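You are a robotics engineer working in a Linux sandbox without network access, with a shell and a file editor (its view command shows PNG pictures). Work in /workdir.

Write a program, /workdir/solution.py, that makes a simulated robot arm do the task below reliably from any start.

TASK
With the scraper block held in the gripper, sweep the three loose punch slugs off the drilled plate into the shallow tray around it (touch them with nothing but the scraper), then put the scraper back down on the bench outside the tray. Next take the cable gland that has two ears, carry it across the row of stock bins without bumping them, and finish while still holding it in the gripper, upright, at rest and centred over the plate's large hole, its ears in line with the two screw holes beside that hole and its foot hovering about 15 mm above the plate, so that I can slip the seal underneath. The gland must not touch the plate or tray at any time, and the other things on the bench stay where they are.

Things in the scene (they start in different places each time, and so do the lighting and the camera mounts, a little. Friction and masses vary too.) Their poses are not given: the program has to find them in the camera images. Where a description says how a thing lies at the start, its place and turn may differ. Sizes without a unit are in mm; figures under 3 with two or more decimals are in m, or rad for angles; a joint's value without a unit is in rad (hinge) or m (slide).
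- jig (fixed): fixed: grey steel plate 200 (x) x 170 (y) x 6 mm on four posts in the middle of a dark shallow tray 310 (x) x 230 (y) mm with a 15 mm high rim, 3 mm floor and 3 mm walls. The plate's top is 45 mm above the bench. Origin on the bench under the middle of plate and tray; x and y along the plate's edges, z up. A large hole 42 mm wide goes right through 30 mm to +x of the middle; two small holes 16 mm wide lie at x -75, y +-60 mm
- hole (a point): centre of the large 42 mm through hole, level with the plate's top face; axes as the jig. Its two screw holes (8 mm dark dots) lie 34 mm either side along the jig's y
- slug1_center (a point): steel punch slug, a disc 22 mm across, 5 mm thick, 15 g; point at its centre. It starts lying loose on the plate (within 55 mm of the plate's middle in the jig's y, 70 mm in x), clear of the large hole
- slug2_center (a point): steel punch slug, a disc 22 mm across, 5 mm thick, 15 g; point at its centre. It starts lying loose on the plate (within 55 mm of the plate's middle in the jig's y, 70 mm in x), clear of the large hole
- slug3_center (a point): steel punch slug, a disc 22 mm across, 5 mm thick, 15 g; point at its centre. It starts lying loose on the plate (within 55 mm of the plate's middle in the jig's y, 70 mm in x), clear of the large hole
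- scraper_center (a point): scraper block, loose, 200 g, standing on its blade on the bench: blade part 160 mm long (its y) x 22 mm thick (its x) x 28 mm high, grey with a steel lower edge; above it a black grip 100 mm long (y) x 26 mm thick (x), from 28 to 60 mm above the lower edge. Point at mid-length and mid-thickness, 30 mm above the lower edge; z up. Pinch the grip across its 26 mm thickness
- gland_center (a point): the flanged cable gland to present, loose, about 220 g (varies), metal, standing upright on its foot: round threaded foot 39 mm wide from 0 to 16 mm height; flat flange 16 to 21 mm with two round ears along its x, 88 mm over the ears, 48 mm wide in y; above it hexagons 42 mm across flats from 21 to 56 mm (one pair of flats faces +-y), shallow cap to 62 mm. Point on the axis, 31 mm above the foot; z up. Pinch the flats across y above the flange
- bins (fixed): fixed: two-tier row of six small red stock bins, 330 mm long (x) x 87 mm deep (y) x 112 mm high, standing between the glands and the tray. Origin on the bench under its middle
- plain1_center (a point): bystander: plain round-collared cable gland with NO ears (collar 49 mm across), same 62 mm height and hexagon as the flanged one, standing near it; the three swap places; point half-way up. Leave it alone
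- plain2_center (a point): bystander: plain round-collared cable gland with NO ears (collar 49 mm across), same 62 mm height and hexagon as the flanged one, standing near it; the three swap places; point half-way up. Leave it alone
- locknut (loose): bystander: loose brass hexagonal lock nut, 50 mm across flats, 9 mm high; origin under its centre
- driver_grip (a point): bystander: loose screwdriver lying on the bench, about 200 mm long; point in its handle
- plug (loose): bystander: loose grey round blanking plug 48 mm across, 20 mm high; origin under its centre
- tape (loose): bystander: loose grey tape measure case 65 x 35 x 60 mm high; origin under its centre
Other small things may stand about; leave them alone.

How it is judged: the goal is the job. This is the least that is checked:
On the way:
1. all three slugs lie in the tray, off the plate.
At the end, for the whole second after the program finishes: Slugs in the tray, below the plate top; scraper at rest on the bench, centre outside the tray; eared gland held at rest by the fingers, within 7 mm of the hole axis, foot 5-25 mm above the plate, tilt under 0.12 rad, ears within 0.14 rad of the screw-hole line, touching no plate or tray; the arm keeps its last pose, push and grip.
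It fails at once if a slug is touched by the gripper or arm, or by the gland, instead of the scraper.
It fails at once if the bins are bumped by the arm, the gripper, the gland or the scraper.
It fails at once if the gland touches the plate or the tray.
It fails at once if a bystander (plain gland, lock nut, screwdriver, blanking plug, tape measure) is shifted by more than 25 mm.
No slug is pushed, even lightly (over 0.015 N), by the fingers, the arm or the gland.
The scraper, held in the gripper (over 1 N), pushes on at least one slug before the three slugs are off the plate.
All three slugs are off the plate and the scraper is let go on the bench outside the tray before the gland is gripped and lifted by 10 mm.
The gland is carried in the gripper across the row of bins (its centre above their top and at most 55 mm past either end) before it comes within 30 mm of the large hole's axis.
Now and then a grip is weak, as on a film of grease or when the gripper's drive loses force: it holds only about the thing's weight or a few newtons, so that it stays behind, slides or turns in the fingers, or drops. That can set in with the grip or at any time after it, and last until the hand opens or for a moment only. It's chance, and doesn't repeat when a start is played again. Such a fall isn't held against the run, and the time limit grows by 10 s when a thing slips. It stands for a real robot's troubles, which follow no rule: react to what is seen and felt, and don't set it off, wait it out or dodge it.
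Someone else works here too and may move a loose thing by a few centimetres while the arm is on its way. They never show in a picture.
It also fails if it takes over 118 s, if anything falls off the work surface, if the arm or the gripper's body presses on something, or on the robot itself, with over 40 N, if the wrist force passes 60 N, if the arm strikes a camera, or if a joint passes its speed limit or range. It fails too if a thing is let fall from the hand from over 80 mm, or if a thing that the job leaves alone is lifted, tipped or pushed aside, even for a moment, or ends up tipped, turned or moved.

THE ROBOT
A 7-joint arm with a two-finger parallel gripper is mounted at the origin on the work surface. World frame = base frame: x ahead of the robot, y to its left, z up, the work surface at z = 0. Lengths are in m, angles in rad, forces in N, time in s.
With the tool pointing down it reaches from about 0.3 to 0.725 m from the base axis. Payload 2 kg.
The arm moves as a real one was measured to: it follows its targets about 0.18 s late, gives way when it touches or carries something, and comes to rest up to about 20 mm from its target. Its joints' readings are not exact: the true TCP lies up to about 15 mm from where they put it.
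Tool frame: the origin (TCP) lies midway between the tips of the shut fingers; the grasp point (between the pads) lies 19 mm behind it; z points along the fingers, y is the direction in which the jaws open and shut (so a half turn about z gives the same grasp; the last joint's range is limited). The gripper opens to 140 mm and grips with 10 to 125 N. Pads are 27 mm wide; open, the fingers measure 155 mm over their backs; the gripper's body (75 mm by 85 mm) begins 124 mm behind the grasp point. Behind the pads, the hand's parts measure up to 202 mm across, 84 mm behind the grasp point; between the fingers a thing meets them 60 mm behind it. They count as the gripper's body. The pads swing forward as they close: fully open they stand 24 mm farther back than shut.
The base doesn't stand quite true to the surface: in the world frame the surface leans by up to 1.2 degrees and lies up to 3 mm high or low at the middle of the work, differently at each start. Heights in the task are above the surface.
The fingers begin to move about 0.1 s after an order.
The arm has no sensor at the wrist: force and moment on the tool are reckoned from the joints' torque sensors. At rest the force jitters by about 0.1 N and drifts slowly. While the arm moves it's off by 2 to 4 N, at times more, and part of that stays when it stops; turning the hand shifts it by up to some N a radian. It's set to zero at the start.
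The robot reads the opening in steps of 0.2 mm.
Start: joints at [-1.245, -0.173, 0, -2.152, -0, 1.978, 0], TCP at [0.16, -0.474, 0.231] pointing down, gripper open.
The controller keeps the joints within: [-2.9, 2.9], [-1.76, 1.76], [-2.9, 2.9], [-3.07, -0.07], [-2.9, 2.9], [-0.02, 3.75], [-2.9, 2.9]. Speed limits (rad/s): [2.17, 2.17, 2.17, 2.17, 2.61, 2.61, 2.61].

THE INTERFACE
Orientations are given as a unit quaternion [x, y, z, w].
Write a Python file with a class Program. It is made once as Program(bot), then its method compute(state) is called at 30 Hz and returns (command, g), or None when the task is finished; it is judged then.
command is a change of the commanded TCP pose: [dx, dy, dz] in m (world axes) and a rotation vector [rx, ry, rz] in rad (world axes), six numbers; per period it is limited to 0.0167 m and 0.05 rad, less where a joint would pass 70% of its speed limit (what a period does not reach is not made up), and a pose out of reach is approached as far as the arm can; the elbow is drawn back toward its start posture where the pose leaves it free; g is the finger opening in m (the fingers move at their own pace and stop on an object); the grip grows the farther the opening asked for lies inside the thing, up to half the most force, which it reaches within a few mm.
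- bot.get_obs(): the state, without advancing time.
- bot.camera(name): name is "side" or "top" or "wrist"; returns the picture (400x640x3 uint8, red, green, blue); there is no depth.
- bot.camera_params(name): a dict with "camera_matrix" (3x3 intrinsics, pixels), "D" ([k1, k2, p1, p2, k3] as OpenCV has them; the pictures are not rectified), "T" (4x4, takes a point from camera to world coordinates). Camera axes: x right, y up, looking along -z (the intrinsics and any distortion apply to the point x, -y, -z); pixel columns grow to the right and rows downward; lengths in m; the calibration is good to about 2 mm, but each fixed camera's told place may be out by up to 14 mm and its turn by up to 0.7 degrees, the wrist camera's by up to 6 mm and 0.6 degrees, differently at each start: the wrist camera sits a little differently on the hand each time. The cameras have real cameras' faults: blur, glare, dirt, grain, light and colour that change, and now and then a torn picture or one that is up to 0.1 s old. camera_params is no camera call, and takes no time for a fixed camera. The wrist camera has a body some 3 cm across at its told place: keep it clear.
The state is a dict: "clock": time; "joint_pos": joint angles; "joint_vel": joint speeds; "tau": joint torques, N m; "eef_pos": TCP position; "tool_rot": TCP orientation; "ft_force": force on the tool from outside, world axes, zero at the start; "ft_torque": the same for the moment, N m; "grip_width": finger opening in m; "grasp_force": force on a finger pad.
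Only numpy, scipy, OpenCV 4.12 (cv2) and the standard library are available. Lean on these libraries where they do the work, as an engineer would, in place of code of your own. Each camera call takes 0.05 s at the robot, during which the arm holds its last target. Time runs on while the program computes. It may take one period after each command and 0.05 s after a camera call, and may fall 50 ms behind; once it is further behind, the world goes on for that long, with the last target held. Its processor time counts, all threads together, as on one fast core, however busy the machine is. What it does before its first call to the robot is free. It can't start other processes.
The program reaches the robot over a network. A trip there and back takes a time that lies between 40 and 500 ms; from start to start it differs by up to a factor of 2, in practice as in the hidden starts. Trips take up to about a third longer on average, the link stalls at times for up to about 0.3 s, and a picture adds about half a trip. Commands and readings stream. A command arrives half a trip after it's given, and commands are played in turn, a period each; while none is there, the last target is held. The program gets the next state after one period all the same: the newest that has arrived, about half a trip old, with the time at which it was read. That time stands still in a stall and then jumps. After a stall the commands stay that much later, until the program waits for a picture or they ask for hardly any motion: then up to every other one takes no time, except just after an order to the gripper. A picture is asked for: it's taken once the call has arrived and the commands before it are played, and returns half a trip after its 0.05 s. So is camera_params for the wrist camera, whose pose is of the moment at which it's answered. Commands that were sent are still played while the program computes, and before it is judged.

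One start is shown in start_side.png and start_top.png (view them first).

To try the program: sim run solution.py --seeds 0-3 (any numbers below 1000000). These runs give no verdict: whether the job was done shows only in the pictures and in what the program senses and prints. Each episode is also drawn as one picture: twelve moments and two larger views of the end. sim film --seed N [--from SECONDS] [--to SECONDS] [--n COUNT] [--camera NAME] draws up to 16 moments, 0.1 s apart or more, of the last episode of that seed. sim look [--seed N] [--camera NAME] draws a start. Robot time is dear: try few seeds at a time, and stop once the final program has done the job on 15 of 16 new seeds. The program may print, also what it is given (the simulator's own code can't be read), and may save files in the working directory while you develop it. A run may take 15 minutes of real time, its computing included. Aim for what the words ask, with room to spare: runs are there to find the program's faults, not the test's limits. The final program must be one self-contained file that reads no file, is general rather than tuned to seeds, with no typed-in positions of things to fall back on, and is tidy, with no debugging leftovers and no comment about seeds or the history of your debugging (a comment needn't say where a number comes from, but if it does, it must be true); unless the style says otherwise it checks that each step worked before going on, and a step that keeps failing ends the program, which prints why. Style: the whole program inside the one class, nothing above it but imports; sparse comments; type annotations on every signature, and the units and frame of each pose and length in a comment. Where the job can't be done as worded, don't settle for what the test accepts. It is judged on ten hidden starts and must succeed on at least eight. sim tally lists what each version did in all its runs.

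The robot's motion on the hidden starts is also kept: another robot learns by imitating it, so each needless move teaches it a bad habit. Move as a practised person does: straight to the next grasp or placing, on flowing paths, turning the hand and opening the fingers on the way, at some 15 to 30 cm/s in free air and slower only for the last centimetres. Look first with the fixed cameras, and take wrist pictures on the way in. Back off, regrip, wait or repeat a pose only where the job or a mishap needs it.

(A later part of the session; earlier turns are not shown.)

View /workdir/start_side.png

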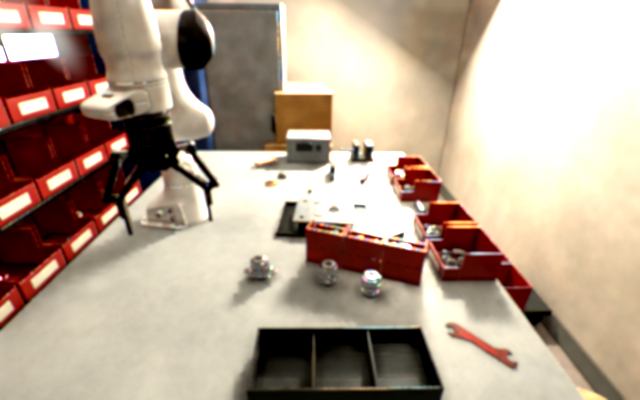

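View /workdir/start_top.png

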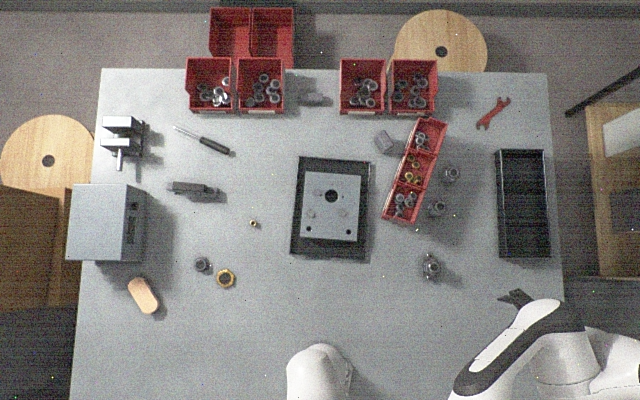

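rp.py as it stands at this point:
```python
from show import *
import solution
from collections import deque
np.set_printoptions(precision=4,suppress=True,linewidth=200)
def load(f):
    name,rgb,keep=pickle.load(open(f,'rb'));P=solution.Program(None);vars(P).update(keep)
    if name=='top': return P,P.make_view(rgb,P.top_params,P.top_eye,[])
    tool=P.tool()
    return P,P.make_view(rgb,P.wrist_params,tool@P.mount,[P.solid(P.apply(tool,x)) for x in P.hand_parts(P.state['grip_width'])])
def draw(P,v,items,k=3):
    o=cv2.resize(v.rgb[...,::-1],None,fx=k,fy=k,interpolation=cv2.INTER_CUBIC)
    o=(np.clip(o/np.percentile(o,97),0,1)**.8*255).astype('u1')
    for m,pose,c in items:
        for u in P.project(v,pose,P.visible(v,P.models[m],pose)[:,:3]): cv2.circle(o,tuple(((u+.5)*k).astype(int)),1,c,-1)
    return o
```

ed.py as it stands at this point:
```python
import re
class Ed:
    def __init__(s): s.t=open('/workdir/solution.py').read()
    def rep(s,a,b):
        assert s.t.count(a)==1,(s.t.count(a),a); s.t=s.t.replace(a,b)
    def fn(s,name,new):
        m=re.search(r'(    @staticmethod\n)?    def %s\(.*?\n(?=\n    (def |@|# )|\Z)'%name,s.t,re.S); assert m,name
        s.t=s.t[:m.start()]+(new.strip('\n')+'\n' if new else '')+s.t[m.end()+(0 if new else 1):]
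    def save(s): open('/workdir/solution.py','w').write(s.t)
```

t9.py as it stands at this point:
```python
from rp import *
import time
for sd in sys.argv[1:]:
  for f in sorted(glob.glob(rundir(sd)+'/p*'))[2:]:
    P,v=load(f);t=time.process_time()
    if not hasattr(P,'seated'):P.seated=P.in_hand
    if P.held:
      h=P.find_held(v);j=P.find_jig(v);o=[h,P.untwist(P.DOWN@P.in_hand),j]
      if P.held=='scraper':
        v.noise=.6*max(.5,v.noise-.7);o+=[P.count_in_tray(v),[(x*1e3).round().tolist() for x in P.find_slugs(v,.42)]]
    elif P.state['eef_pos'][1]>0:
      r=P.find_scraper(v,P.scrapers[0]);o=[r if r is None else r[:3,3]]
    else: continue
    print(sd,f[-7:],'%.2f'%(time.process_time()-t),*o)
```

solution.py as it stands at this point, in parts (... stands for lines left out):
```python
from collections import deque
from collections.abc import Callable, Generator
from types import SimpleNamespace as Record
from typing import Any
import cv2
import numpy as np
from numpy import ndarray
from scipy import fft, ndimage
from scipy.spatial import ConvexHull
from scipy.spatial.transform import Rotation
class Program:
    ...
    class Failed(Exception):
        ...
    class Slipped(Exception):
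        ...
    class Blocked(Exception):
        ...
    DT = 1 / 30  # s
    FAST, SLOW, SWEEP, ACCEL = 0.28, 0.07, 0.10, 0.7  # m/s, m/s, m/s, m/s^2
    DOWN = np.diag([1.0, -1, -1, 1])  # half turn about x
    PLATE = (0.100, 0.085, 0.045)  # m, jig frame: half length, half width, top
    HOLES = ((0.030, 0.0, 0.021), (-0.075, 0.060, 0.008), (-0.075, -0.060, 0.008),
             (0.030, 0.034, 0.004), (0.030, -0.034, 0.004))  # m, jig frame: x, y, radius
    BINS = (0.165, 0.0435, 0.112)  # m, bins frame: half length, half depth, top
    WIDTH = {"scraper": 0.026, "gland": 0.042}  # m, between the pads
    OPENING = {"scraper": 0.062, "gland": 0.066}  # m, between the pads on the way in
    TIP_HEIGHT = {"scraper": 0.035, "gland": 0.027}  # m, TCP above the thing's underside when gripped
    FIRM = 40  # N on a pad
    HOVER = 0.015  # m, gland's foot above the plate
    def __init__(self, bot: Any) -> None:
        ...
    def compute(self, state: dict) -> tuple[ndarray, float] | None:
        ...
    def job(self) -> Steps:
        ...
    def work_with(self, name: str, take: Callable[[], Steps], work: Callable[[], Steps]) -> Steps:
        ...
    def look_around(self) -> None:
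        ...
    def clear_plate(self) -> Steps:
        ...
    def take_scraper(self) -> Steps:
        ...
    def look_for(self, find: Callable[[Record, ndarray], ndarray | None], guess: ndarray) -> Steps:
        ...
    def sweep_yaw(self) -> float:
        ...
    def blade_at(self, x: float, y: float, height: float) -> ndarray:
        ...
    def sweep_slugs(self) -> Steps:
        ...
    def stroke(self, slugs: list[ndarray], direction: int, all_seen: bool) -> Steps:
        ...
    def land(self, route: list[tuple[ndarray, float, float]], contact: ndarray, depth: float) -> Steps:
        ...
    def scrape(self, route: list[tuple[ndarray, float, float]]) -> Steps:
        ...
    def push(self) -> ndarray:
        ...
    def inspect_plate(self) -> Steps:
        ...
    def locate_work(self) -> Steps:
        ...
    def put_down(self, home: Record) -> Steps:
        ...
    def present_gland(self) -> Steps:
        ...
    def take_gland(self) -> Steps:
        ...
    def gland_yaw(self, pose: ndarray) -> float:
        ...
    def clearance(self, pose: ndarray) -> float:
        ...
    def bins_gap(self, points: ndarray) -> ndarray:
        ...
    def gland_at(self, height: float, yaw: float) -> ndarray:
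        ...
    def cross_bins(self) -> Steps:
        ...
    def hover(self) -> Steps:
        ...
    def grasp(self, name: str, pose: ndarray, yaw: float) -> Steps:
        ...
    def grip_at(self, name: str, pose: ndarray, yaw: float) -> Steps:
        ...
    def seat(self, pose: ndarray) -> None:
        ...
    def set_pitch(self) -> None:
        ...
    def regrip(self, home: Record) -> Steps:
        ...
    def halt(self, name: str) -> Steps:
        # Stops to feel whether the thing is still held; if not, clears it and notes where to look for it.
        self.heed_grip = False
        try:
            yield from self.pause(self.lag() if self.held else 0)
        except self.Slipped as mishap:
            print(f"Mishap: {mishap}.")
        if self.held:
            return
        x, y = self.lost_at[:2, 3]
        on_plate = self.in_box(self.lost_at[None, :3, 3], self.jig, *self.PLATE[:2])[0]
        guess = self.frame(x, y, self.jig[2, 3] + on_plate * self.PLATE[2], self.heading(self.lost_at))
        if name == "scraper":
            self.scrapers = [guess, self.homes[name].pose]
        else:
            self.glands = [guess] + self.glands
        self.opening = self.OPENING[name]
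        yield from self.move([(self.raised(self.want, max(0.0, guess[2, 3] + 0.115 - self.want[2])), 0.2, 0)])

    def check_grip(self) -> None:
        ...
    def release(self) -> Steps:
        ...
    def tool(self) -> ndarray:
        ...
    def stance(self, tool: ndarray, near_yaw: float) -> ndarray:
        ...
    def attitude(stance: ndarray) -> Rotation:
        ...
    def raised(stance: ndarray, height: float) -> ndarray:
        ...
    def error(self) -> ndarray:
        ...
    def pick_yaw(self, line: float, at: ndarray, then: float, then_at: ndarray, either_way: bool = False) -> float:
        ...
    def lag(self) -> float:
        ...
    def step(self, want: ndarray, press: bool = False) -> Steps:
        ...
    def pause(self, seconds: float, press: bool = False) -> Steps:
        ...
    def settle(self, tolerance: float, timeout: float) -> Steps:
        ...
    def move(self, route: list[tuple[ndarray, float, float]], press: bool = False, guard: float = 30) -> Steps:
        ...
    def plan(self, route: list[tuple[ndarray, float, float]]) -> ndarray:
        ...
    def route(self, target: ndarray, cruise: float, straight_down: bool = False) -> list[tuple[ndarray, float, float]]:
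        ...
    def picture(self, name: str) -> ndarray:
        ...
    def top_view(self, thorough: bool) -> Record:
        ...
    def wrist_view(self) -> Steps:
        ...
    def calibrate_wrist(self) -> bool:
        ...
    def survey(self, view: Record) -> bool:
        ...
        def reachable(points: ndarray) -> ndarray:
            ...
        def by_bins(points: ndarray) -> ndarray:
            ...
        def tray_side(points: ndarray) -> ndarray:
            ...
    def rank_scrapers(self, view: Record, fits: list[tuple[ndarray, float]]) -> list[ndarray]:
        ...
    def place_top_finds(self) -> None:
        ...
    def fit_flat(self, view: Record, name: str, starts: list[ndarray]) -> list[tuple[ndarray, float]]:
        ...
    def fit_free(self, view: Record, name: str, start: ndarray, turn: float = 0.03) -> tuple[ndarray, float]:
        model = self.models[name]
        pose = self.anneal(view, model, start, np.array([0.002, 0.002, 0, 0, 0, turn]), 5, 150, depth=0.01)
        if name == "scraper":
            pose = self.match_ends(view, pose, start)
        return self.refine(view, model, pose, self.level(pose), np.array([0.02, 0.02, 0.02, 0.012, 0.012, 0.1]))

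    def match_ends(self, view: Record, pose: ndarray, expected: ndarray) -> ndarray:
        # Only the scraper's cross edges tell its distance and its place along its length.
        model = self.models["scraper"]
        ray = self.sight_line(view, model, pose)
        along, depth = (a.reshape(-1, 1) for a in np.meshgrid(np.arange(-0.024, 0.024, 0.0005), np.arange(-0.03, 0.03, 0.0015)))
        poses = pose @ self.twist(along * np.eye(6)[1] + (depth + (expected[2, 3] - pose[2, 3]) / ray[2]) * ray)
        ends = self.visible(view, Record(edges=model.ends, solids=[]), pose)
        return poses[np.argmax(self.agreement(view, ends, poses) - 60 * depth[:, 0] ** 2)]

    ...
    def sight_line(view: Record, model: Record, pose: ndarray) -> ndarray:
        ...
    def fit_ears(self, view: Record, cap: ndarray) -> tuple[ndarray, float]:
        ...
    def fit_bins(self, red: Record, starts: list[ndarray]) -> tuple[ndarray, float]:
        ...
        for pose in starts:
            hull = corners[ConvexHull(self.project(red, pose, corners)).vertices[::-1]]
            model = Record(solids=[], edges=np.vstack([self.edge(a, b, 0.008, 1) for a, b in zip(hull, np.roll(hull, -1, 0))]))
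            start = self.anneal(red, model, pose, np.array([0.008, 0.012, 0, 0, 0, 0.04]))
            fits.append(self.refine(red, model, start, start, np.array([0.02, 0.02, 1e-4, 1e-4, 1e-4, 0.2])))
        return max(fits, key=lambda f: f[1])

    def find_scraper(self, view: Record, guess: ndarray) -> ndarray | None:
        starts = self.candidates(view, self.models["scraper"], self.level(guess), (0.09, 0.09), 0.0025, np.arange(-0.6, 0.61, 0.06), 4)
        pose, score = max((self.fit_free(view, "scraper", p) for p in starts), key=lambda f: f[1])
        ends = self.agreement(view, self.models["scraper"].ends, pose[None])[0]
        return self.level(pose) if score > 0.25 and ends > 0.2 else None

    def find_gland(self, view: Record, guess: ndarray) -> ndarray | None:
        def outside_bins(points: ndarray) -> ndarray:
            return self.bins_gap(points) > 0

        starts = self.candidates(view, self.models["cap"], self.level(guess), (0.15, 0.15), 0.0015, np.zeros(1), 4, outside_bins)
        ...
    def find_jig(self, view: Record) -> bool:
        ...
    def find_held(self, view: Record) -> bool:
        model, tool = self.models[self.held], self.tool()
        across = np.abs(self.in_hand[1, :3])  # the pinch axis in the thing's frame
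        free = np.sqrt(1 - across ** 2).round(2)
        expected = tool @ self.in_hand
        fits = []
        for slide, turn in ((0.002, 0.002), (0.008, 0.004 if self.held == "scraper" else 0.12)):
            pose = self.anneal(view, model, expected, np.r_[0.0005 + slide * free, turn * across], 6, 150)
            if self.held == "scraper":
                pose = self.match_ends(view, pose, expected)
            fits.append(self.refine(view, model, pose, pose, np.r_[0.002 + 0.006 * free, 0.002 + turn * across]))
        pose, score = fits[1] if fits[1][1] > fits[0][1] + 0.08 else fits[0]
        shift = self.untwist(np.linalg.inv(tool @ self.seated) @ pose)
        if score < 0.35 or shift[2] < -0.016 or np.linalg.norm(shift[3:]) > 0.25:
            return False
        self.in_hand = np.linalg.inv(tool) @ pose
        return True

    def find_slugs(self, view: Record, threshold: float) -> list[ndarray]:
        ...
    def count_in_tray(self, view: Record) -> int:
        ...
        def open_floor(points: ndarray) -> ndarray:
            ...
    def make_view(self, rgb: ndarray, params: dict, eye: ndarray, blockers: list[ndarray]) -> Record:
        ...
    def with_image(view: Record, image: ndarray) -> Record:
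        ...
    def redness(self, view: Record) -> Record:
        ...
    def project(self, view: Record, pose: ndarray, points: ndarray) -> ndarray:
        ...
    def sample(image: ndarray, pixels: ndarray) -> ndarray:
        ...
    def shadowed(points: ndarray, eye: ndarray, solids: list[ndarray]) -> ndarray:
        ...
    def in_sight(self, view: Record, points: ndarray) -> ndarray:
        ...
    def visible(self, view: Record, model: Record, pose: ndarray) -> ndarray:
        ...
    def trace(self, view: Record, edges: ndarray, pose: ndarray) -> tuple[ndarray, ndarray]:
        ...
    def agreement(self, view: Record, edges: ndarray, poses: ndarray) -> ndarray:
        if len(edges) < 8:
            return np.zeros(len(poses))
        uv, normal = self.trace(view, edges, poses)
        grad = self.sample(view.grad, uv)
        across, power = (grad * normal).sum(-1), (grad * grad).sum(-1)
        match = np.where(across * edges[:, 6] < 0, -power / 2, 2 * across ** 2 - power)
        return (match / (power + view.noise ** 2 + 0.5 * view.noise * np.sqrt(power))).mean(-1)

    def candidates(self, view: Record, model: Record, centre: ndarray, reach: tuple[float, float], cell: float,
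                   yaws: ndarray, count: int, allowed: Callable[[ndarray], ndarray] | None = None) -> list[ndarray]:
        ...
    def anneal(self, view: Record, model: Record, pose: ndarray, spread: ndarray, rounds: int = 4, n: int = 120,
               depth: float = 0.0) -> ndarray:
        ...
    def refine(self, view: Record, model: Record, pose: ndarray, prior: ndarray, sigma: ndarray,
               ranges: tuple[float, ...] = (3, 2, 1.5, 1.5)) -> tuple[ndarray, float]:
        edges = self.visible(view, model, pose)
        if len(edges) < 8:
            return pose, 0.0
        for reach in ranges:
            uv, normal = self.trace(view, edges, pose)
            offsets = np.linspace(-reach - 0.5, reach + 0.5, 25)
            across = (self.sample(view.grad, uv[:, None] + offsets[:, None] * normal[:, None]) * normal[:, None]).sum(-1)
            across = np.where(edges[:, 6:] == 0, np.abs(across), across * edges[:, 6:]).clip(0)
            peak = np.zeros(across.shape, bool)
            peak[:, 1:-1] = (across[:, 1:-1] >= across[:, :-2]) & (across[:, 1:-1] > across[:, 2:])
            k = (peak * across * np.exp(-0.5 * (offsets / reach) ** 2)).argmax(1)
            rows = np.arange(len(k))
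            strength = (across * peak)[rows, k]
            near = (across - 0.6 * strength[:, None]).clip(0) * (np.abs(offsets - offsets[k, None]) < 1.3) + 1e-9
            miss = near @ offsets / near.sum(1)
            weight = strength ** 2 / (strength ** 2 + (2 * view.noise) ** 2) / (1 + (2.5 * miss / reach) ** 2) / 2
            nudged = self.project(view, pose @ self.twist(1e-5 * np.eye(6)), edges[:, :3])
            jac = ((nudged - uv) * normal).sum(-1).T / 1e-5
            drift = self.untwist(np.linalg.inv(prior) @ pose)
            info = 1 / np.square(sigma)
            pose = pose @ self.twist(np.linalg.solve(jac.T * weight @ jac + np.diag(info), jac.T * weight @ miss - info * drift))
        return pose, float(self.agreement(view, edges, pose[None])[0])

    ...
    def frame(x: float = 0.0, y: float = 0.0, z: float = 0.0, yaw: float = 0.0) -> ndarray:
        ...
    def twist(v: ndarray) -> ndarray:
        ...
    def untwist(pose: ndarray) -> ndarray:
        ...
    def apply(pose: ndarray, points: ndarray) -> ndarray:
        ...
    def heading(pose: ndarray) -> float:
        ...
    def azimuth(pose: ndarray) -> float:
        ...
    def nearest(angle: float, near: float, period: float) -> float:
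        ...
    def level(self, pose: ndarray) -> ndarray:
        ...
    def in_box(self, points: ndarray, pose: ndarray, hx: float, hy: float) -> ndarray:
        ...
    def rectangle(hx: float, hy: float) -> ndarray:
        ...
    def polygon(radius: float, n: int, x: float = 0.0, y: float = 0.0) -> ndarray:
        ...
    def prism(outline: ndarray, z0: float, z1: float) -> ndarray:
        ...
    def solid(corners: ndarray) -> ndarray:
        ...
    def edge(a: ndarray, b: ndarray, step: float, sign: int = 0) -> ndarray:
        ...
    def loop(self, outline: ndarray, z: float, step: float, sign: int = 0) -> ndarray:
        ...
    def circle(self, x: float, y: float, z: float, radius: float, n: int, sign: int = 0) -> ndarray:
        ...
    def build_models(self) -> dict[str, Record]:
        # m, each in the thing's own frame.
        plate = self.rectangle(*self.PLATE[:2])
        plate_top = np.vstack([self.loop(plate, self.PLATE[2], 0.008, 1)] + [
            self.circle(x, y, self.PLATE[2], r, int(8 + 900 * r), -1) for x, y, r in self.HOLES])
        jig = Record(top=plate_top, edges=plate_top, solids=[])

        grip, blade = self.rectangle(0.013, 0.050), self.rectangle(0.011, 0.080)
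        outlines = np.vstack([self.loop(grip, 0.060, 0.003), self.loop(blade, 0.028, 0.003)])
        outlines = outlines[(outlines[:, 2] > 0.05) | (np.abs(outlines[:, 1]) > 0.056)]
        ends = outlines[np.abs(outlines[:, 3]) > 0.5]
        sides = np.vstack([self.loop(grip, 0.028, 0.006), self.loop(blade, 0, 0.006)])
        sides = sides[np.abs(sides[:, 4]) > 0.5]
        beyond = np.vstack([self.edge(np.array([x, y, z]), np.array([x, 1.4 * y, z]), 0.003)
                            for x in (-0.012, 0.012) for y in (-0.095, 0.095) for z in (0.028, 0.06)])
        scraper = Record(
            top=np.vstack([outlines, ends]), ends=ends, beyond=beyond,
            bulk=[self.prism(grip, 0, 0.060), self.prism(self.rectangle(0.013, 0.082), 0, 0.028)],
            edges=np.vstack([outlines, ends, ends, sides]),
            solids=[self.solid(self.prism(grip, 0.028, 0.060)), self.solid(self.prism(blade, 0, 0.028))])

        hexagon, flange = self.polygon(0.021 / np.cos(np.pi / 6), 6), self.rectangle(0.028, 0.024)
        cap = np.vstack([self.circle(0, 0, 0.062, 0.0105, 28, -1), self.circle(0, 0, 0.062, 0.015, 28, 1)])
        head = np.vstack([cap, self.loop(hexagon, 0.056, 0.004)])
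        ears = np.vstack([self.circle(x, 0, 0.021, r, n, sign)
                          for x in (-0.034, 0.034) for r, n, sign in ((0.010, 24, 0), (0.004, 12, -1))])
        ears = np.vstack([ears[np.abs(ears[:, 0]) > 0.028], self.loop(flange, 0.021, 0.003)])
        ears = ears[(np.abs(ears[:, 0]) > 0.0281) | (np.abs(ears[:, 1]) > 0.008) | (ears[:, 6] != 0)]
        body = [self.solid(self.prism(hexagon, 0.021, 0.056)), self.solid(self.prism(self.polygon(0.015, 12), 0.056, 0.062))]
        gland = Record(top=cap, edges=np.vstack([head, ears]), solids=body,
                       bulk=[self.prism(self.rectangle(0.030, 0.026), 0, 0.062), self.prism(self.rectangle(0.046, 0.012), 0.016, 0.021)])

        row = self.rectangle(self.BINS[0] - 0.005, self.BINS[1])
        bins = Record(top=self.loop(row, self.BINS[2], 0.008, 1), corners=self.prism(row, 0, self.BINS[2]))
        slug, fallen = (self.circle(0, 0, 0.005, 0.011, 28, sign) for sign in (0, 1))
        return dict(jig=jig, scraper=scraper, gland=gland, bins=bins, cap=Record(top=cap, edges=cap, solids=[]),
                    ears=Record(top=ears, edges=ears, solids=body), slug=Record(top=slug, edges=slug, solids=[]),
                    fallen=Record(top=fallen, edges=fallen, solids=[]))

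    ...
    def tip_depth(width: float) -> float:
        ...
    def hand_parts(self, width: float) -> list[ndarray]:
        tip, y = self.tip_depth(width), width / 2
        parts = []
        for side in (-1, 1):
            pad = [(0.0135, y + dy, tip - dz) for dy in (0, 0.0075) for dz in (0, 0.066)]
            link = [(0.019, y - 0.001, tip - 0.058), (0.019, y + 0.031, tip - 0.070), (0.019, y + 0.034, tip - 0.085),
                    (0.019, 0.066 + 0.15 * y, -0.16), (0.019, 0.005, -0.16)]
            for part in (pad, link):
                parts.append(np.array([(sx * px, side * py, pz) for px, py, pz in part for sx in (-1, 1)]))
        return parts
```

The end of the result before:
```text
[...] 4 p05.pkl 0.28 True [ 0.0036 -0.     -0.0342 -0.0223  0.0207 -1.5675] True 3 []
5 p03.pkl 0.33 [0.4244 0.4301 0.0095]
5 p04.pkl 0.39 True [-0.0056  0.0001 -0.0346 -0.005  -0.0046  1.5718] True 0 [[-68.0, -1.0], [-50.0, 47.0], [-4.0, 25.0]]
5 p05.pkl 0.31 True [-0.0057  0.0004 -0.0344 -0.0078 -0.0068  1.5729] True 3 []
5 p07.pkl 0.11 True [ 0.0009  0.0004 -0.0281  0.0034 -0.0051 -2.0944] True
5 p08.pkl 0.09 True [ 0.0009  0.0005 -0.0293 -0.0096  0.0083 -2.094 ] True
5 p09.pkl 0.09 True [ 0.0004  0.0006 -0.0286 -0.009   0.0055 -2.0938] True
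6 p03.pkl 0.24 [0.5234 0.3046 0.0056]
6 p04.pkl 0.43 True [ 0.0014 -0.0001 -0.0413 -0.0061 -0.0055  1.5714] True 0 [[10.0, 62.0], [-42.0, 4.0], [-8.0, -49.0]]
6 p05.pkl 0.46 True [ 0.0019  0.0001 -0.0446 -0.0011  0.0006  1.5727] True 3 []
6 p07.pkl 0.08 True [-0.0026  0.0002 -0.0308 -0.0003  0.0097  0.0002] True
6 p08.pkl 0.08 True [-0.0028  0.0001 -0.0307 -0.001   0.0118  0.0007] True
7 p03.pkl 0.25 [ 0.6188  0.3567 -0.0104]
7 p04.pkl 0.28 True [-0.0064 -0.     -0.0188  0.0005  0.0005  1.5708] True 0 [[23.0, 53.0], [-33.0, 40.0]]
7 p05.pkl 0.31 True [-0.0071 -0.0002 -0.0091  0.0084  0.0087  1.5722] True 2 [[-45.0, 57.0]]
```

```bash
cd /workdir; cat > t10.py <<'E'
from rp import *
out=[]
for sd,k in ((7,3),(7,4),(7,5),(6,3),(6,4),(5,3),(5,4),(2,5),(1,4),(3,4)):
    P,v=load(rundir(sd)+'/p%02d.pkl'%k);P.seated=P.in_hand
    if P.held: P.find_held(v);r=P.tool()@P.in_hand
    else: r=P.find_scraper(v,P.scrapers[0])
    ys=np.arange(-.13,.13,.0003);X,Y=np.meshgrid(np.arange(-.025,.025,.0003),ys)
    uv=P.project(v,r,np.dstack([X,Y,X*0+.06]).reshape(-1,3)).reshape(*X.shape,2)
    o=cv2.remap(v.image,uv.astype('f4'),None,cv2.INTER_CUBIC);o=cv2.cvtColor(np.clip(o/np.percentile(o,98)*250,0,255).astype('u1'),cv2.COLOR_GRAY2BGR)
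    e=(np.linalg.inv(r)@v.eye)[:3,3]
    for y,z,c in((.05,.06,(0,255,0)),(-.05,.06,(0,255,0)),(.08,.028,(0,0,255)),(-.08,.028,(0,0,255)),(.05,.028,(255,0,0)),(-.05,.028,(255,0,0)),(.08,0,(0,255,255)),(-.08,0,(0,255,255))):
        yy=e[1]+(y-e[1])*(e[2]-.06)/(e[2]-z);j=int((yy+.13)/.0003);cv2.line(o,(0,j),(35,j),c)
    out.append(o if e[1]<0 else o[::-1])
cv2.imwrite('m.png',np.hstack(out))
E
python3 t10.py
```

View /workdir/m.png

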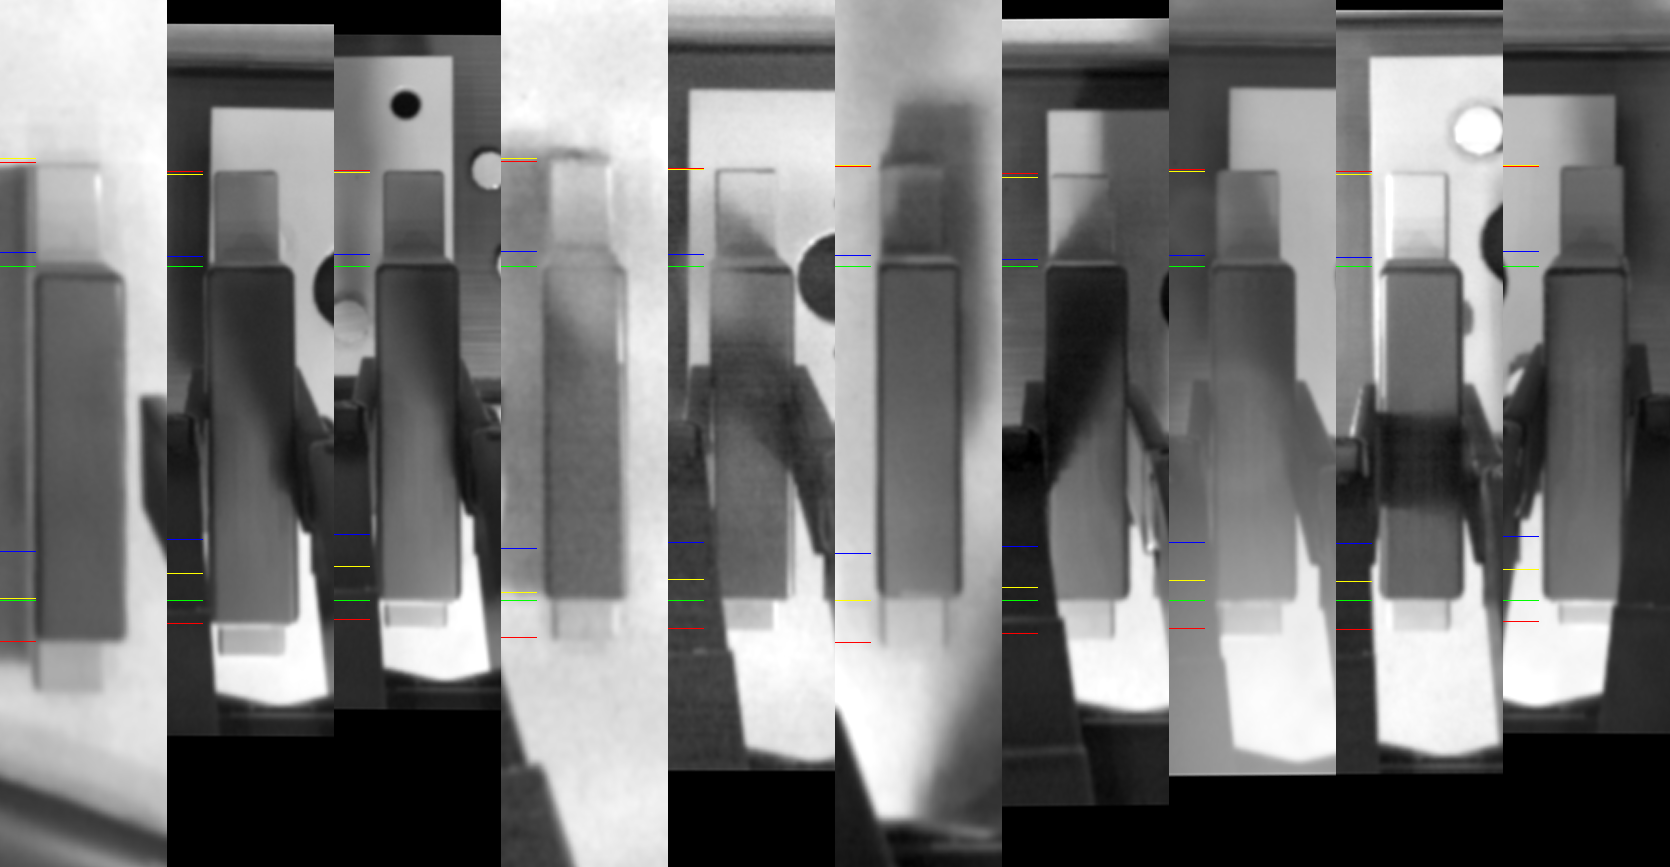

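```bash
cd /workdir; python3 - <<'E'
from ed import Ed
e=Ed()
e.rep('''        ends = self.visible(view, Record(edges=model.ends, solids=[]), pose)
        return poses[np.argmax(self.agreement(view, ends, poses) - 60 * depth[:, 0] ** 2)]''','''        score = sum(np.sqrt(self.agreement(view, model.ends[model.ends[:, 1] == y], poses).clip(0) + 0.05)
                    for y in np.unique(model.ends[:, 1]))
        return poses[np.argmax(score - 150 * depth[:, 0] ** 2)]''')
e.rep("np.arange(-0.03, 0.03, 0.0015)","np.arange(-0.033, 0.033, 0.0015)")
e.rep("if len(edges) < 8:\n            return np.zeros","if len(edges) < 5:\n            return np.zeros")
e.rep("outlines = np.vstack([self.loop(grip, 0.060, 0.003),","outlines = np.vstack([self.loop(self.rectangle(0.0125, 0.049), 0.059, 0.003),")
e.rep("link = [(0.019, y - 0.001, tip - 0.058), (0.019, y + 0.031, tip - 0.070), (0.019, y + 0.034, tip - 0.085),\n                    (0.019, 0.066 + 0.15 * y, -0.16), (0.019, 0.005, -0.16)]",
"link = [(0.019, y + 0.004, tip - 0.062), (0.014, y + 0.031, tip - 0.070), (0.014, y + 0.034, tip - 0.085),\n                    (0.014, 0.060 + 0.15 * y, -0.16), (0.019, 0.012, -0.16)]")
e.save()
E
OMP_NUM_THREADS=1 python3 t9.py 1 2 3 4 5 6 7 | grep -v 'True$'; python3 t10.py
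```

View /workdir/m.png

```text
1 p03.pkl 0.33 None
1 p04.pkl 0.38 True [-0.0055  0.0002 -0.0318  0.0067  0.0066  1.571 ] True 0 [[52.0, -50.0], [-62.0, -26.0]]
1 p05.pkl 0.38 True [-0.0051  0.0002 -0.0326 -0.0021 -0.0027  1.5714] True 3 []
2 p03.pkl 0.31 [ 0.2599  0.3116 -0.0085]
2 p04.pkl 0.33 [ 0.4799  0.398  -0.0236]
2 p05.pkl 0.39 True [-0.0056  0.0002 -0.0314 -0.0051 -0.0051  1.5712] True 0 [[-32.0, 59.0], [-21.0, -23.0], [-50.0, -64.0]]
2 p06.pkl 0.39 True [-0.0065  0.0005 -0.0354 -0.0199 -0.0208  1.5712] True 3 []
3 p03.pkl 0.33 [0.5435 0.2639 0.0316]
3 p04.pkl 0.38 True [ 0.0034 -0.0003 -0.029   0.0077 -0.0079 -1.5707] True 0 [[-41.0, -46.0], [-50.0, 31.0]]
3 p05.pkl 0.39 True [ 0.0025  0.     -0.0299 -0.001  -0.0001 -1.5684] True 3 []
4 p03.pkl 0.33 [0.616  0.2956 0.0037]
4 p04.pkl 0.37 True [ 0.0046 -0.0004 -0.0327 -0.0015  0.0015 -1.5706] True 0 [[20.0, 53.0], [-57.0, 37.0], [-25.0, -2.0]]
4 p05.pkl 0.39 True [ 0.0037 -0.0001 -0.0345 -0.0059  0.0047 -1.5684] True 3 []
5 p03.pkl 0.33 [ 0.4245  0.4302 -0.0199]
5 p04.pkl 0.38 True [-0.0052 -0.0001 -0.0315 -0.0062 -0.0061  1.5712] True 0 [[-68.0, -1.0], [-50.0, 47.0], [-3.0, 25.0]]
5 p05.pkl 0.39 True [-0.0057  0.0003 -0.0331 -0.0143 -0.0134  1.5732] True 3 []
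6 p03.pkl 0.32 None
6 p04.pkl 0.35 True [ 0.0009 -0.0004 -0.039   0.0061  0.0061  1.5708] True 0 [[10.0, 62.0], [-42.0, 4.0], [-8.0, -49.0]]
6 p05.pkl 0.30 True [-0.0001 -0.0001 -0.0426  0.0032  0.0044  1.5721] True 3 []
7 p03.pkl 0.26 [0.6182 0.3516 0.0204]
7 p04.pkl 0.29 True [-0.0064 -0.     -0.019  -0.0004 -0.0004  1.571 ] True 0 [[23.0, 52.0], [-33.0, 40.0]]
7 p05.pkl 0.29 True [-0.0067 -0.0003 -0.006   0.0055  0.0058  1.5722] True 2 [[-45.0, 57.0]]
Traceback (most recent call last):
  File "/workdir/t10.py", line 8, in <module>
    uv=P.project(v,r,np.dstack([X,Y,X*0+.06]).reshape(-1,3)).reshape(*X.shape,2)
       ~~~~~~~~~^^^^^^^^^^^^^^^^^^^^^^^^^^^^^^^^^^^^^^^^^^^^
  File "/workdir/solution.py", line 832, in project
    p = self.apply(view.to_eye @ pose, points)
                   ~~~~~~~~~~~~^~~~~~
ValueError: matmul: Input operand 1 does not have enough dimensions (has 0, gufunc core with signature (n?,k),(k,m?)->(n?,m?) requires 1)
```

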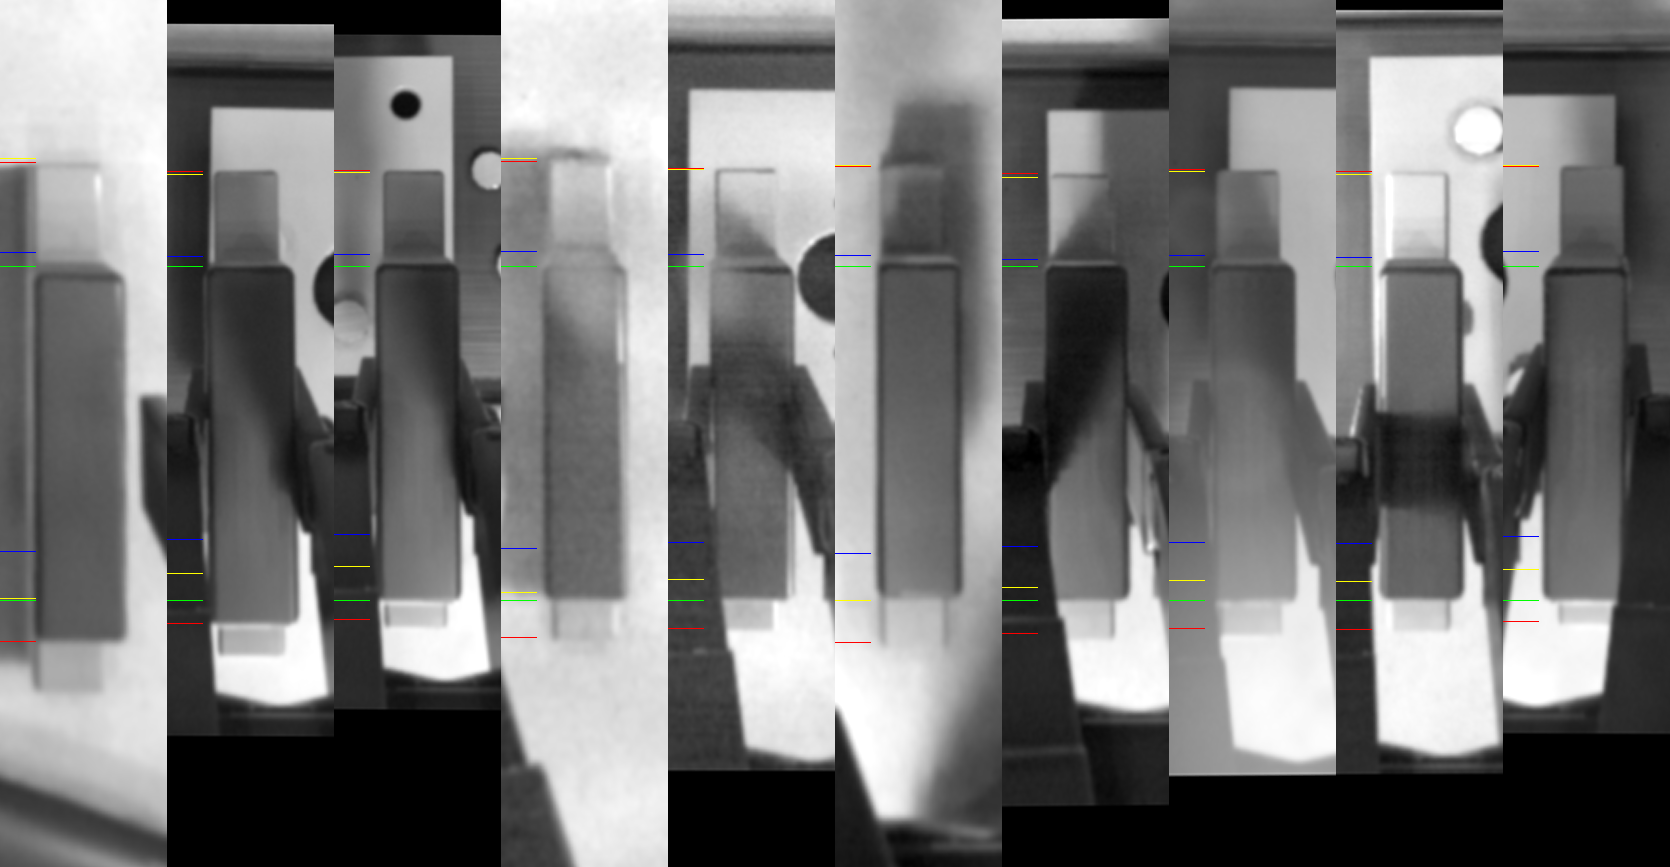

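```bash
cd /workdir; wc -l solution.py; grep -c "def " solution.py; grep -o "def [a-z_]*" solution.py | sort | uniq -d; cat > t11.py <<'E'
from rp import *
for sd,k in ((1,3),(2,4),(3,3),(5,3),(6,3),(7,3),(2,3)):
    P,v=load(rundir(sd)+'/p%02d.pkl'%k);m=P.models['scraper'];g=P.scrapers[0]
    print(sd,np.unique(m.ends[:,1]))
    for p in P.candidates(v,m,P.level(g),(.09,.09),.0025,np.arange(-.6,.61,.06),4):
        a=P.anneal(v,m,p,np.array([.002,.002,0,0,0,.03]),5,150,depth=.01);b=P.match_ends(v,a,p);c,s=P.refine(v,m,b,P.level(b),np.array([0.02, 0.02, 0.02, 0.012, 0.012, 0.1]))
        E=lambda q:np.array([P.agreement(v,m.ends[m.ends[:,1]==y],q[None])[0] for y in np.unique(m.ends[:,1])]).round(2)
        print('  ',p[:3,3],a[:3,3],b[:3,3],E(b),c[:3,3],E(c),round(s,2))
E
python3 t11.py
```

```text
1076 solution.py
103
1 [-0.08  -0.049  0.049  0.08 ]
   [ 0.3567  0.2931 -0.    ] [ 0.3595  0.2915 -0.0295] [0.3575 0.292  0.0014] [0.08 0.61 0.51 0.79] [0.358  0.2912 0.0015] [-0.05  0.52  0.35  0.73] 0.44
   [ 0.4192  0.3479 -0.    ] [0.4219 0.3388 0.0117] [0.4245 0.3399 0.0039] [0.03 0.13 0.52 0.05] [0.424  0.3402 0.0032] [0.   0.21 0.54 0.02] 0.2
   [ 0.2939  0.405  -0.    ] [ 0.2903  0.4263 -0.0482] [ 0.2925  0.4156 -0.0221] [0.19 0.13 0.38 0.02] [ 0.2935  0.4149 -0.022 ] [ 0.19  0.16  0.36 -0.  ] 0.15
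   [ 0.3428  0.2665 -0.    ] [ 0.342   0.262  -0.0271] [ 0.3505  0.2799 -0.    ] [ 0.83 -0.23 -0.1   0.21] [ 0.3514  0.2801 -0.0005] [ 0.75 -0.19 -0.1   0.17] 0.44
2 [-0.08  -0.049  0.049  0.08 ]
   [ 0.4791  0.3983 -0.    ] [0.4796 0.3988 0.0104] [ 0.4808  0.398  -0.0259] [ 0.89 -0.2   0.85  0.76] [ 0.4799  0.398  -0.0236] [ 0.88 -0.19  0.79  0.71] 0.59
   [ 0.4979  0.4106 -0.    ] [ 0.5085  0.4176 -0.0149] [0.4737 0.3973 0.0295] [ 0.32 -0.15  0.65  0.31] [0.474  0.3969 0.0271] [ 0.41 -0.17  0.65  0.34] 0.36
   [ 0.5555  0.4095 -0.    ] [0.5461 0.4073 0.0067] [ 0.5607  0.4132 -0.0134] [-0.    0.37  0.13 -0.02] [ 0.561   0.4135 -0.0139] [-0.    0.39  0.11 -0.01] 0.34
   [ 0.4607  0.3444 -0.    ] [0.4564 0.3473 0.003 ] [ 0.4578  0.3475 -0.    ] [0.63 0.1  0.36 0.01] [ 0.4577  0.3476 -0.0017] [0.61 0.1  0.36 0.01] 0.14
3 [-0.08  -0.049  0.049  0.08 ]
   [ 0.5347  0.2935 -0.    ] [ 0.5336  0.2922 -0.0003] [ 0.5334  0.2926 -0.    ] [0.43 0.54 0.79 0.6 ] [ 0.5333  0.2923 -0.0012] [ 0.48 -0.    0.67  0.6 ] 0.46
   [ 0.5182  0.33   -0.    ] [0.5195 0.3282 0.006 ] [0.5196 0.3279 0.0066] [ 0.87 -0.14 -0.1   0.24] [0.5207 0.328  0.0075] [ 0.87 -0.19 -0.14  0.13] 0.44
   [ 0.5471  0.2607 -0.    ] [ 0.5438  0.2648 -0.0186] [0.5443 0.2643 0.0304] [ 0.68 -0.18 -0.24  0.67] [0.5435 0.2639 0.0316] [ 0.63 -0.14 -0.26  0.84] 0.55
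   [ 0.5603  0.3459 -0.    ] [ 0.5609  0.3749 -0.0516] [ 0.5616  0.3542 -0.0118] [0.04 0.69 0.33 0.04] [ 0.5619  0.354  -0.0118] [0.04 0.69 0.29 0.03] 0.26
5 [-0.08  -0.049  0.049  0.08 ]
   [ 0.4278  0.4337 -0.    ] [0.425  0.4298 0.0124] [ 0.4246  0.4317 -0.0216] [ 0.78 -0.14  0.78  0.56] [ 0.4244  0.4304 -0.0201] [ 0.77 -0.13 -0.01  0.63] 0.64
   [ 0.4164  0.4236 -0.    ] [ 0.4248  0.4304 -0.0197] [ 0.4252  0.4309 -0.0203] [ 0.79 -0.19  0.68  0.64] [ 0.4245  0.4304 -0.0201] [ 0.78 -0.11 -0.03  0.64] 0.66
   [ 0.407   0.4119 -0.    ] [ 0.4096  0.4135 -0.0162] [ 0.4235  0.4301 -0.0191] [ 0.62 -0.23  0.66  0.56] [ 0.4245  0.4302 -0.0199] [ 0.8  -0.18  0.06  0.69] 0.68
   [ 0.5047  0.4457 -0.    ] [ 0.5098  0.4452 -0.0138] [ 0.5082  0.4449 -0.0081] [ 0.04 -0.1   0.63  0.09] [ 0.5084  0.4446 -0.008 ] [ 0.04 -0.09  0.63  0.07] 0.22
6 [-0.08  -0.049  0.049  0.08 ]
   [ 0.525   0.3064 -0.    ] [0.5218 0.2999 0.016 ] [0.5246 0.3045 0.0071] [0.41 0.78 0.07 0.35] [0.5234 0.3042 0.0081] [ 0.4   0.74 -0.04  0.39] 0.43
   [ 0.5916  0.3324 -0.    ] [ 0.6003  0.3282 -0.0144] [0.5963 0.3297 0.004 ] [ 0.08  0.29  0.42 -0.07] [0.5961 0.3283 0.0029] [ 0.    0.21  0.2  -0.1 ] 0.19
   [ 0.505   0.2747 -0.    ] [0.5025 0.2725 0.0515] [ 0.5195  0.3006 -0.0088] [ 0.84 -0.07  0.24  0.4 ] [ 0.5209  0.302  -0.0112] [ 0.77 -0.19 -0.12  0.45] 0.4
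   [ 0.5448  0.291  -0.    ] [ 0.5417  0.2888 -0.0165] [ 0.5416  0.2887 -0.0158] [ 0.58 -0.37 -0.1   0.57] [ 0.5415  0.2887 -0.0149] [ 0.56 -0.37 -0.1   0.57] 0.48
7 [-0.08  -0.049  0.049  0.08 ]
   [0.6166 0.353  0.    ] [ 0.6194  0.3543 -0.0125] [0.6184 0.351  0.0186] [0.57 0.77 0.31 0.79] [0.6182 0.3516 0.0204] [0.7  0.49 0.35 0.77] 0.63
   [0.6912 0.2784 0.    ] [ 0.7046  0.2755 -0.021 ] [ 0.6999  0.2739 -0.0248] [0.01 0.39 0.69 0.2 ] [ 0.7003  0.2744 -0.0259] [0.01 0.4  0.69 0.2 ] 0.26
   [0.587  0.3485 0.    ] [0.5902 0.3517 0.0016] [ 0.6147  0.3564 -0.0029] [ 0.91 -0.21  0.49  0.35] [ 0.6147  0.3555 -0.0025] [ 0.91 -0.19  0.47  0.32] 0.57
   [0.6537 0.3587 0.    ] [0.6525 0.36   0.0105] [0.6513 0.3588 0.0191] [ 0.57  0.27 -0.21  0.76] [0.6508 0.3592 0.0187] [ 0.59  0.21 -0.19  0.75] 0.58
2 [-0.08  -0.049  0.049  0.08 ]
   [0.3552 0.374  0.    ] [ 0.3618  0.3896 -0.0219] [0.3536 0.3728 0.0013] [0.53 0.53 0.31 0.02] [0.3542 0.3734 0.0015] [ 0.52  0.52  0.16 -0.03] 0.04
   [0.3404 0.3759 0.    ] [0.3434 0.3618 0.0289] [ 0.3558  0.3843 -0.0208] [ 0.19 -0.19  0.38  0.03] [ 0.3555  0.3854 -0.0218] [ 0.19 -0.16  0.32  0.03] 0.17
   [0.2197 0.3582 0.    ] [0.2188 0.3385 0.0207] [ 0.2211  0.3357 -0.0027] [ 0.06 -0.09  0.02  0.53] [ 0.2202  0.3369 -0.0041] [ 0.03 -0.09 -0.01  0.63] 0.21
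   [0.2542 0.3111 0.    ] [0.2577 0.3105 0.0129] [ 0.2576  0.3109 -0.0071] [0.02 0.03 0.65 0.63] [ 0.2599  0.3116 -0.0085] [0.   0.02 0.62 0.63] 0.25
```

```bash
cd /workdir; python3 - <<'E'
from ed import Ed
e=Ed()
e.fn('match_ends','''
    def match_ends(self, view: Record, pose: ndarray, expected: ndarray) -> tuple[ndarray, float]:
        # Only the scraper's cross edges tell its distance and its place along its length.
        # The surest is the far end of the dark grip, seen against the lighter blade.
        model = self.models["scraper"]
        ray = self.sight_line(view, model, pose)
        along, depth = np.meshgrid(np.arange(-0.024, 0.024, 0.0006), np.arange(-0.03, 0.033, 0.002))
        shift = along[..., None] * np.eye(6)[1] + (depth[..., None] + (expected[2, 3] - pose[2, 3]) / ray[2]) * ray
        poses = pose @ self.twist(shift.reshape(-1, 6))
        score = -40 * depth ** 2
        for y, weight in zip(np.unique(model.ends[:, 1])[::-1 if ray[1] < 0 else 1], (0.15, 0.43, 0.21, 0.21)):
            edges = model.ends[model.ends[:, 1] == y]
            edges[:, 6] = -1 if weight > 0.4 else 0
            match = self.agreement(view, edges, poses).reshape(depth.shape).clip(-0.1, 0.9)
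            score += weight * (0.8 * ndimage.maximum_filter1d(match, 3) + 0.2 * match)
        return poses[np.argmax(score)], float(score.max())

    def fit_scraper(self, view: Record, start: ndarray) -> tuple[ndarray, float]:
        model = self.models["scraper"]
        pose, ends = self.match_ends(view, self.anneal(view, model, start, np.array([0.0015, 0.001, 0, 0, 0, 0.025])), start)
        pose, _ = self.refine(view, model, pose, pose, np.array([0.01, 0.003, 0.003, 0.005, 0.005, 0.1]))
        sides = self.agreement(view, self.visible(view, Record(edges=model.sides, solids=[]), pose), pose[None])[0]
        return pose, min(ends, sides + 0.15) + 0.2 * (ends + sides)
''')
e.rep('''        if name == "scraper":
            pose = self.match_ends(view, pose, start)
''','')
e.rep("pose = self.match_ends(view, pose, expected)","pose, _ = self.match_ends(view, pose, expected)")
e.rep("ends=ends, beyond=beyond,","ends=ends, beyond=beyond, sides=outlines[(np.abs(outlines[:, 4]) > 0.5) & (outlines[:, 2] > 0.05)],")
e.fn('find_scraper','''
    def find_scraper(self, view: Record, guess: ndarray) -> ndarray | None:
        starts = self.candidates(view, self.models["scraper"], self.level(guess), (0.09, 0.09), 0.0025, np.arange(-0.6, 0.61, 0.06), 4)
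        pose, score = max((self.fit_scraper(view, p) for p in starts), key=lambda f: f[1])
        return self.level(pose) if score > 0.55 else None
''')
e.save()
E
cat > t11.py <<'E'
from rp import *
for sd,k in ((1,3),(2,4),(3,3),(4,3),(5,3),(6,3),(7,3),(2,3)):
    P,v=load(rundir(sd)+'/p%02d.pkl'%k);m=P.models['scraper'];g=P.scrapers[0]
    print(sd)
    for p in P.candidates(v,m,P.level(g),(.09,.09),.0025,np.arange(-.6,.61,.06),4):
        c,s=P.fit_scraper(v,p)
        print('  ',p[:3,3],c[:3,3],round(s,2))
E
python3 t11.py;OMP_NUM_THREADS=1 python3 t9.py 1 2 3 4 5 6 7 | grep -v 'True$'
```

```text
1
   [ 0.3567  0.2931 -0.    ] [0.3572 0.2916 0.002 ] 0.8
   [ 0.4192  0.3479 -0.    ] [ 0.427   0.348  -0.0122] 0.19
   [ 0.2939  0.405  -0.    ] [ 0.294   0.4143 -0.0206] 0.3
   [ 0.3428  0.2665 -0.    ] [0.3501 0.2816 0.0265] 0.47
2
   [ 0.4791  0.3983 -0.    ] [0.4785 0.3987 0.011 ] 0.84
   [ 0.4979  0.4106 -0.    ] [0.4778 0.3997 0.0119] 0.75
   [ 0.5555  0.4095 -0.    ] [ 0.5585  0.411  -0.0124] 0.39
   [ 0.4607  0.3444 -0.    ] [0.454  0.347  0.0072] 0.3
3
   [ 0.5347  0.2935 -0.    ] [ 0.5366  0.2933 -0.0005] 0.95
   [ 0.5182  0.33   -0.    ] [ 0.5204  0.3307 -0.0034] 0.31
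   [ 0.5471  0.2607 -0.    ] [ 0.5376  0.2847 -0.0042] 0.33
   [ 0.5603  0.3459 -0.    ] [ 0.5617  0.3569 -0.0192] 0.22
4
   [ 0.6149  0.2969 -0.    ] [0.616  0.2955 0.004 ] 0.97
   [ 0.6276  0.2848 -0.    ] [0.6162 0.2958 0.0039] 0.94
   [ 0.5829  0.3828 -0.    ] [ 0.599   0.3768 -0.0035] 0.25
   [ 0.4997  0.3101 -0.    ] [0.4939 0.3091 0.0049] 0.12
5
   [ 0.4278  0.4337 -0.    ] [0.4248 0.4299 0.0116] 0.7
   [ 0.4164  0.4236 -0.    ] [0.4242 0.4304 0.0117] 0.81
   [ 0.407   0.4119 -0.    ] [0.4244 0.4298 0.0132] 0.74
   [ 0.5047  0.4457 -0.    ] [ 0.5071  0.4357 -0.0196] 0.26
6
   [ 0.525   0.3064 -0.    ] [0.5208 0.3009 0.0152] 0.76
   [ 0.5916  0.3324 -0.    ] [ 0.5975  0.3354 -0.0088] 0.22
   [ 0.505   0.2747 -0.    ] [0.5125 0.2899 0.0157] 0.21
   [ 0.5448  0.291  -0.    ] [0.542  0.287  0.0118] 0.32
7
   [0.6166 0.353  0.    ] [0.6177 0.3545 0.0206] 0.81
   [0.6912 0.2784 0.    ] [ 0.6987  0.2733 -0.0225] 0.21
   [0.587  0.3485 0.    ] [ 0.6194  0.3584 -0.0293] 0.38
   [0.6537 0.3587 0.    ] [ 0.6532  0.3622 -0.0185] 0.6
2
   [0.3552 0.374  0.    ] [ 0.356   0.3737 -0.0033] 0.14
   [0.3404 0.3759 0.    ] [ 0.3464  0.38   -0.0087] 0.19
   [0.2197 0.3582 0.    ] [0.2275 0.3377 0.0073] 0.21
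   [0.2542 0.3111 0.    ] [ 0.2537  0.3107 -0.0076] 0.35
1 p03.pkl 0.19 [0.3572 0.2916 0.002 ]
1 p04.pkl 0.29 True [-0.0055  0.0002 -0.0318  0.0067  0.0066  1.571 ] True 0 [[52.0, -50.0], [-62.0, -26.0]]
1 p05.pkl 0.28 True [-0.0051  0.0002 -0.0326 -0.0021 -0.0027  1.5714] True 3 []
2 p03.pkl 0.17 None
2 p04.pkl 0.18 [0.4785 0.3987 0.011 ]
2 p05.pkl 0.29 True [-0.0056  0.0002 -0.0314 -0.0051 -0.0051  1.5712] True 0 [[-32.0, 59.0], [-21.0, -23.0], [-50.0, -64.0]]
2 p06.pkl 0.33 True [-0.0065  0.0005 -0.0354 -0.0199 -0.0208  1.5712] True 3 []
3 p03.pkl 0.23 [ 0.5366  0.2933 -0.0005]
3 p04.pkl 0.31 True [ 0.0034 -0.0003 -0.029   0.0077 -0.0079 -1.5707] True 0 [[-41.0, -46.0], [-50.0, 31.0]]
3 p05.pkl 0.37 True [ 0.0025  0.     -0.0299 -0.001  -0.0001 -1.5684] True 3 []
4 p03.pkl 0.17 [0.616  0.2955 0.004 ]
4 p04.pkl 0.26 True [ 0.0046 -0.0004 -0.0327 -0.0015  0.0014 -1.5706] True 0 [[20.0, 53.0], [-57.0, 37.0], [-25.0, -2.0]]
4 p05.pkl 0.28 True [ 0.0037 -0.0001 -0.0344 -0.0059  0.0047 -1.5684] True 3 []
5 p03.pkl 0.18 [0.4242 0.4304 0.0117]
5 p04.pkl 0.26 True [-0.0052 -0.0001 -0.0315 -0.0062 -0.0062  1.5712] True 0 [[-68.0, -1.0], [-50.0, 47.0], [-3.0, 25.0]]
5 p05.pkl 0.27 True [-0.0057  0.0003 -0.0331 -0.0143 -0.0134  1.5732] True 3 []
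6 p03.pkl 0.17 [0.5208 0.3009 0.0152]
6 p04.pkl 0.28 True [ 0.0009 -0.0004 -0.039   0.0061  0.0061  1.5708] True 0 [[10.0, 62.0], [-42.0, 4.0], [-8.0, -49.0]]
6 p05.pkl 0.27 True [ 0.0002 -0.0001 -0.0433 -0.0052 -0.004   1.5721] True 3 []
7 p03.pkl 0.26 [0.6177 0.3545 0.0206]
7 p04.pkl 0.37 True [-0.0058 -0.0012 -0.0049 -0.0003 -0.0004  1.5711] True 0 [[23.0, 52.0], [-33.0, 40.0]]
7 p05.pkl 0.34 True [-0.0067 -0.0003 -0.006   0.0056  0.0058  1.5722] True 2 [[-45.0, 57.0]]
```

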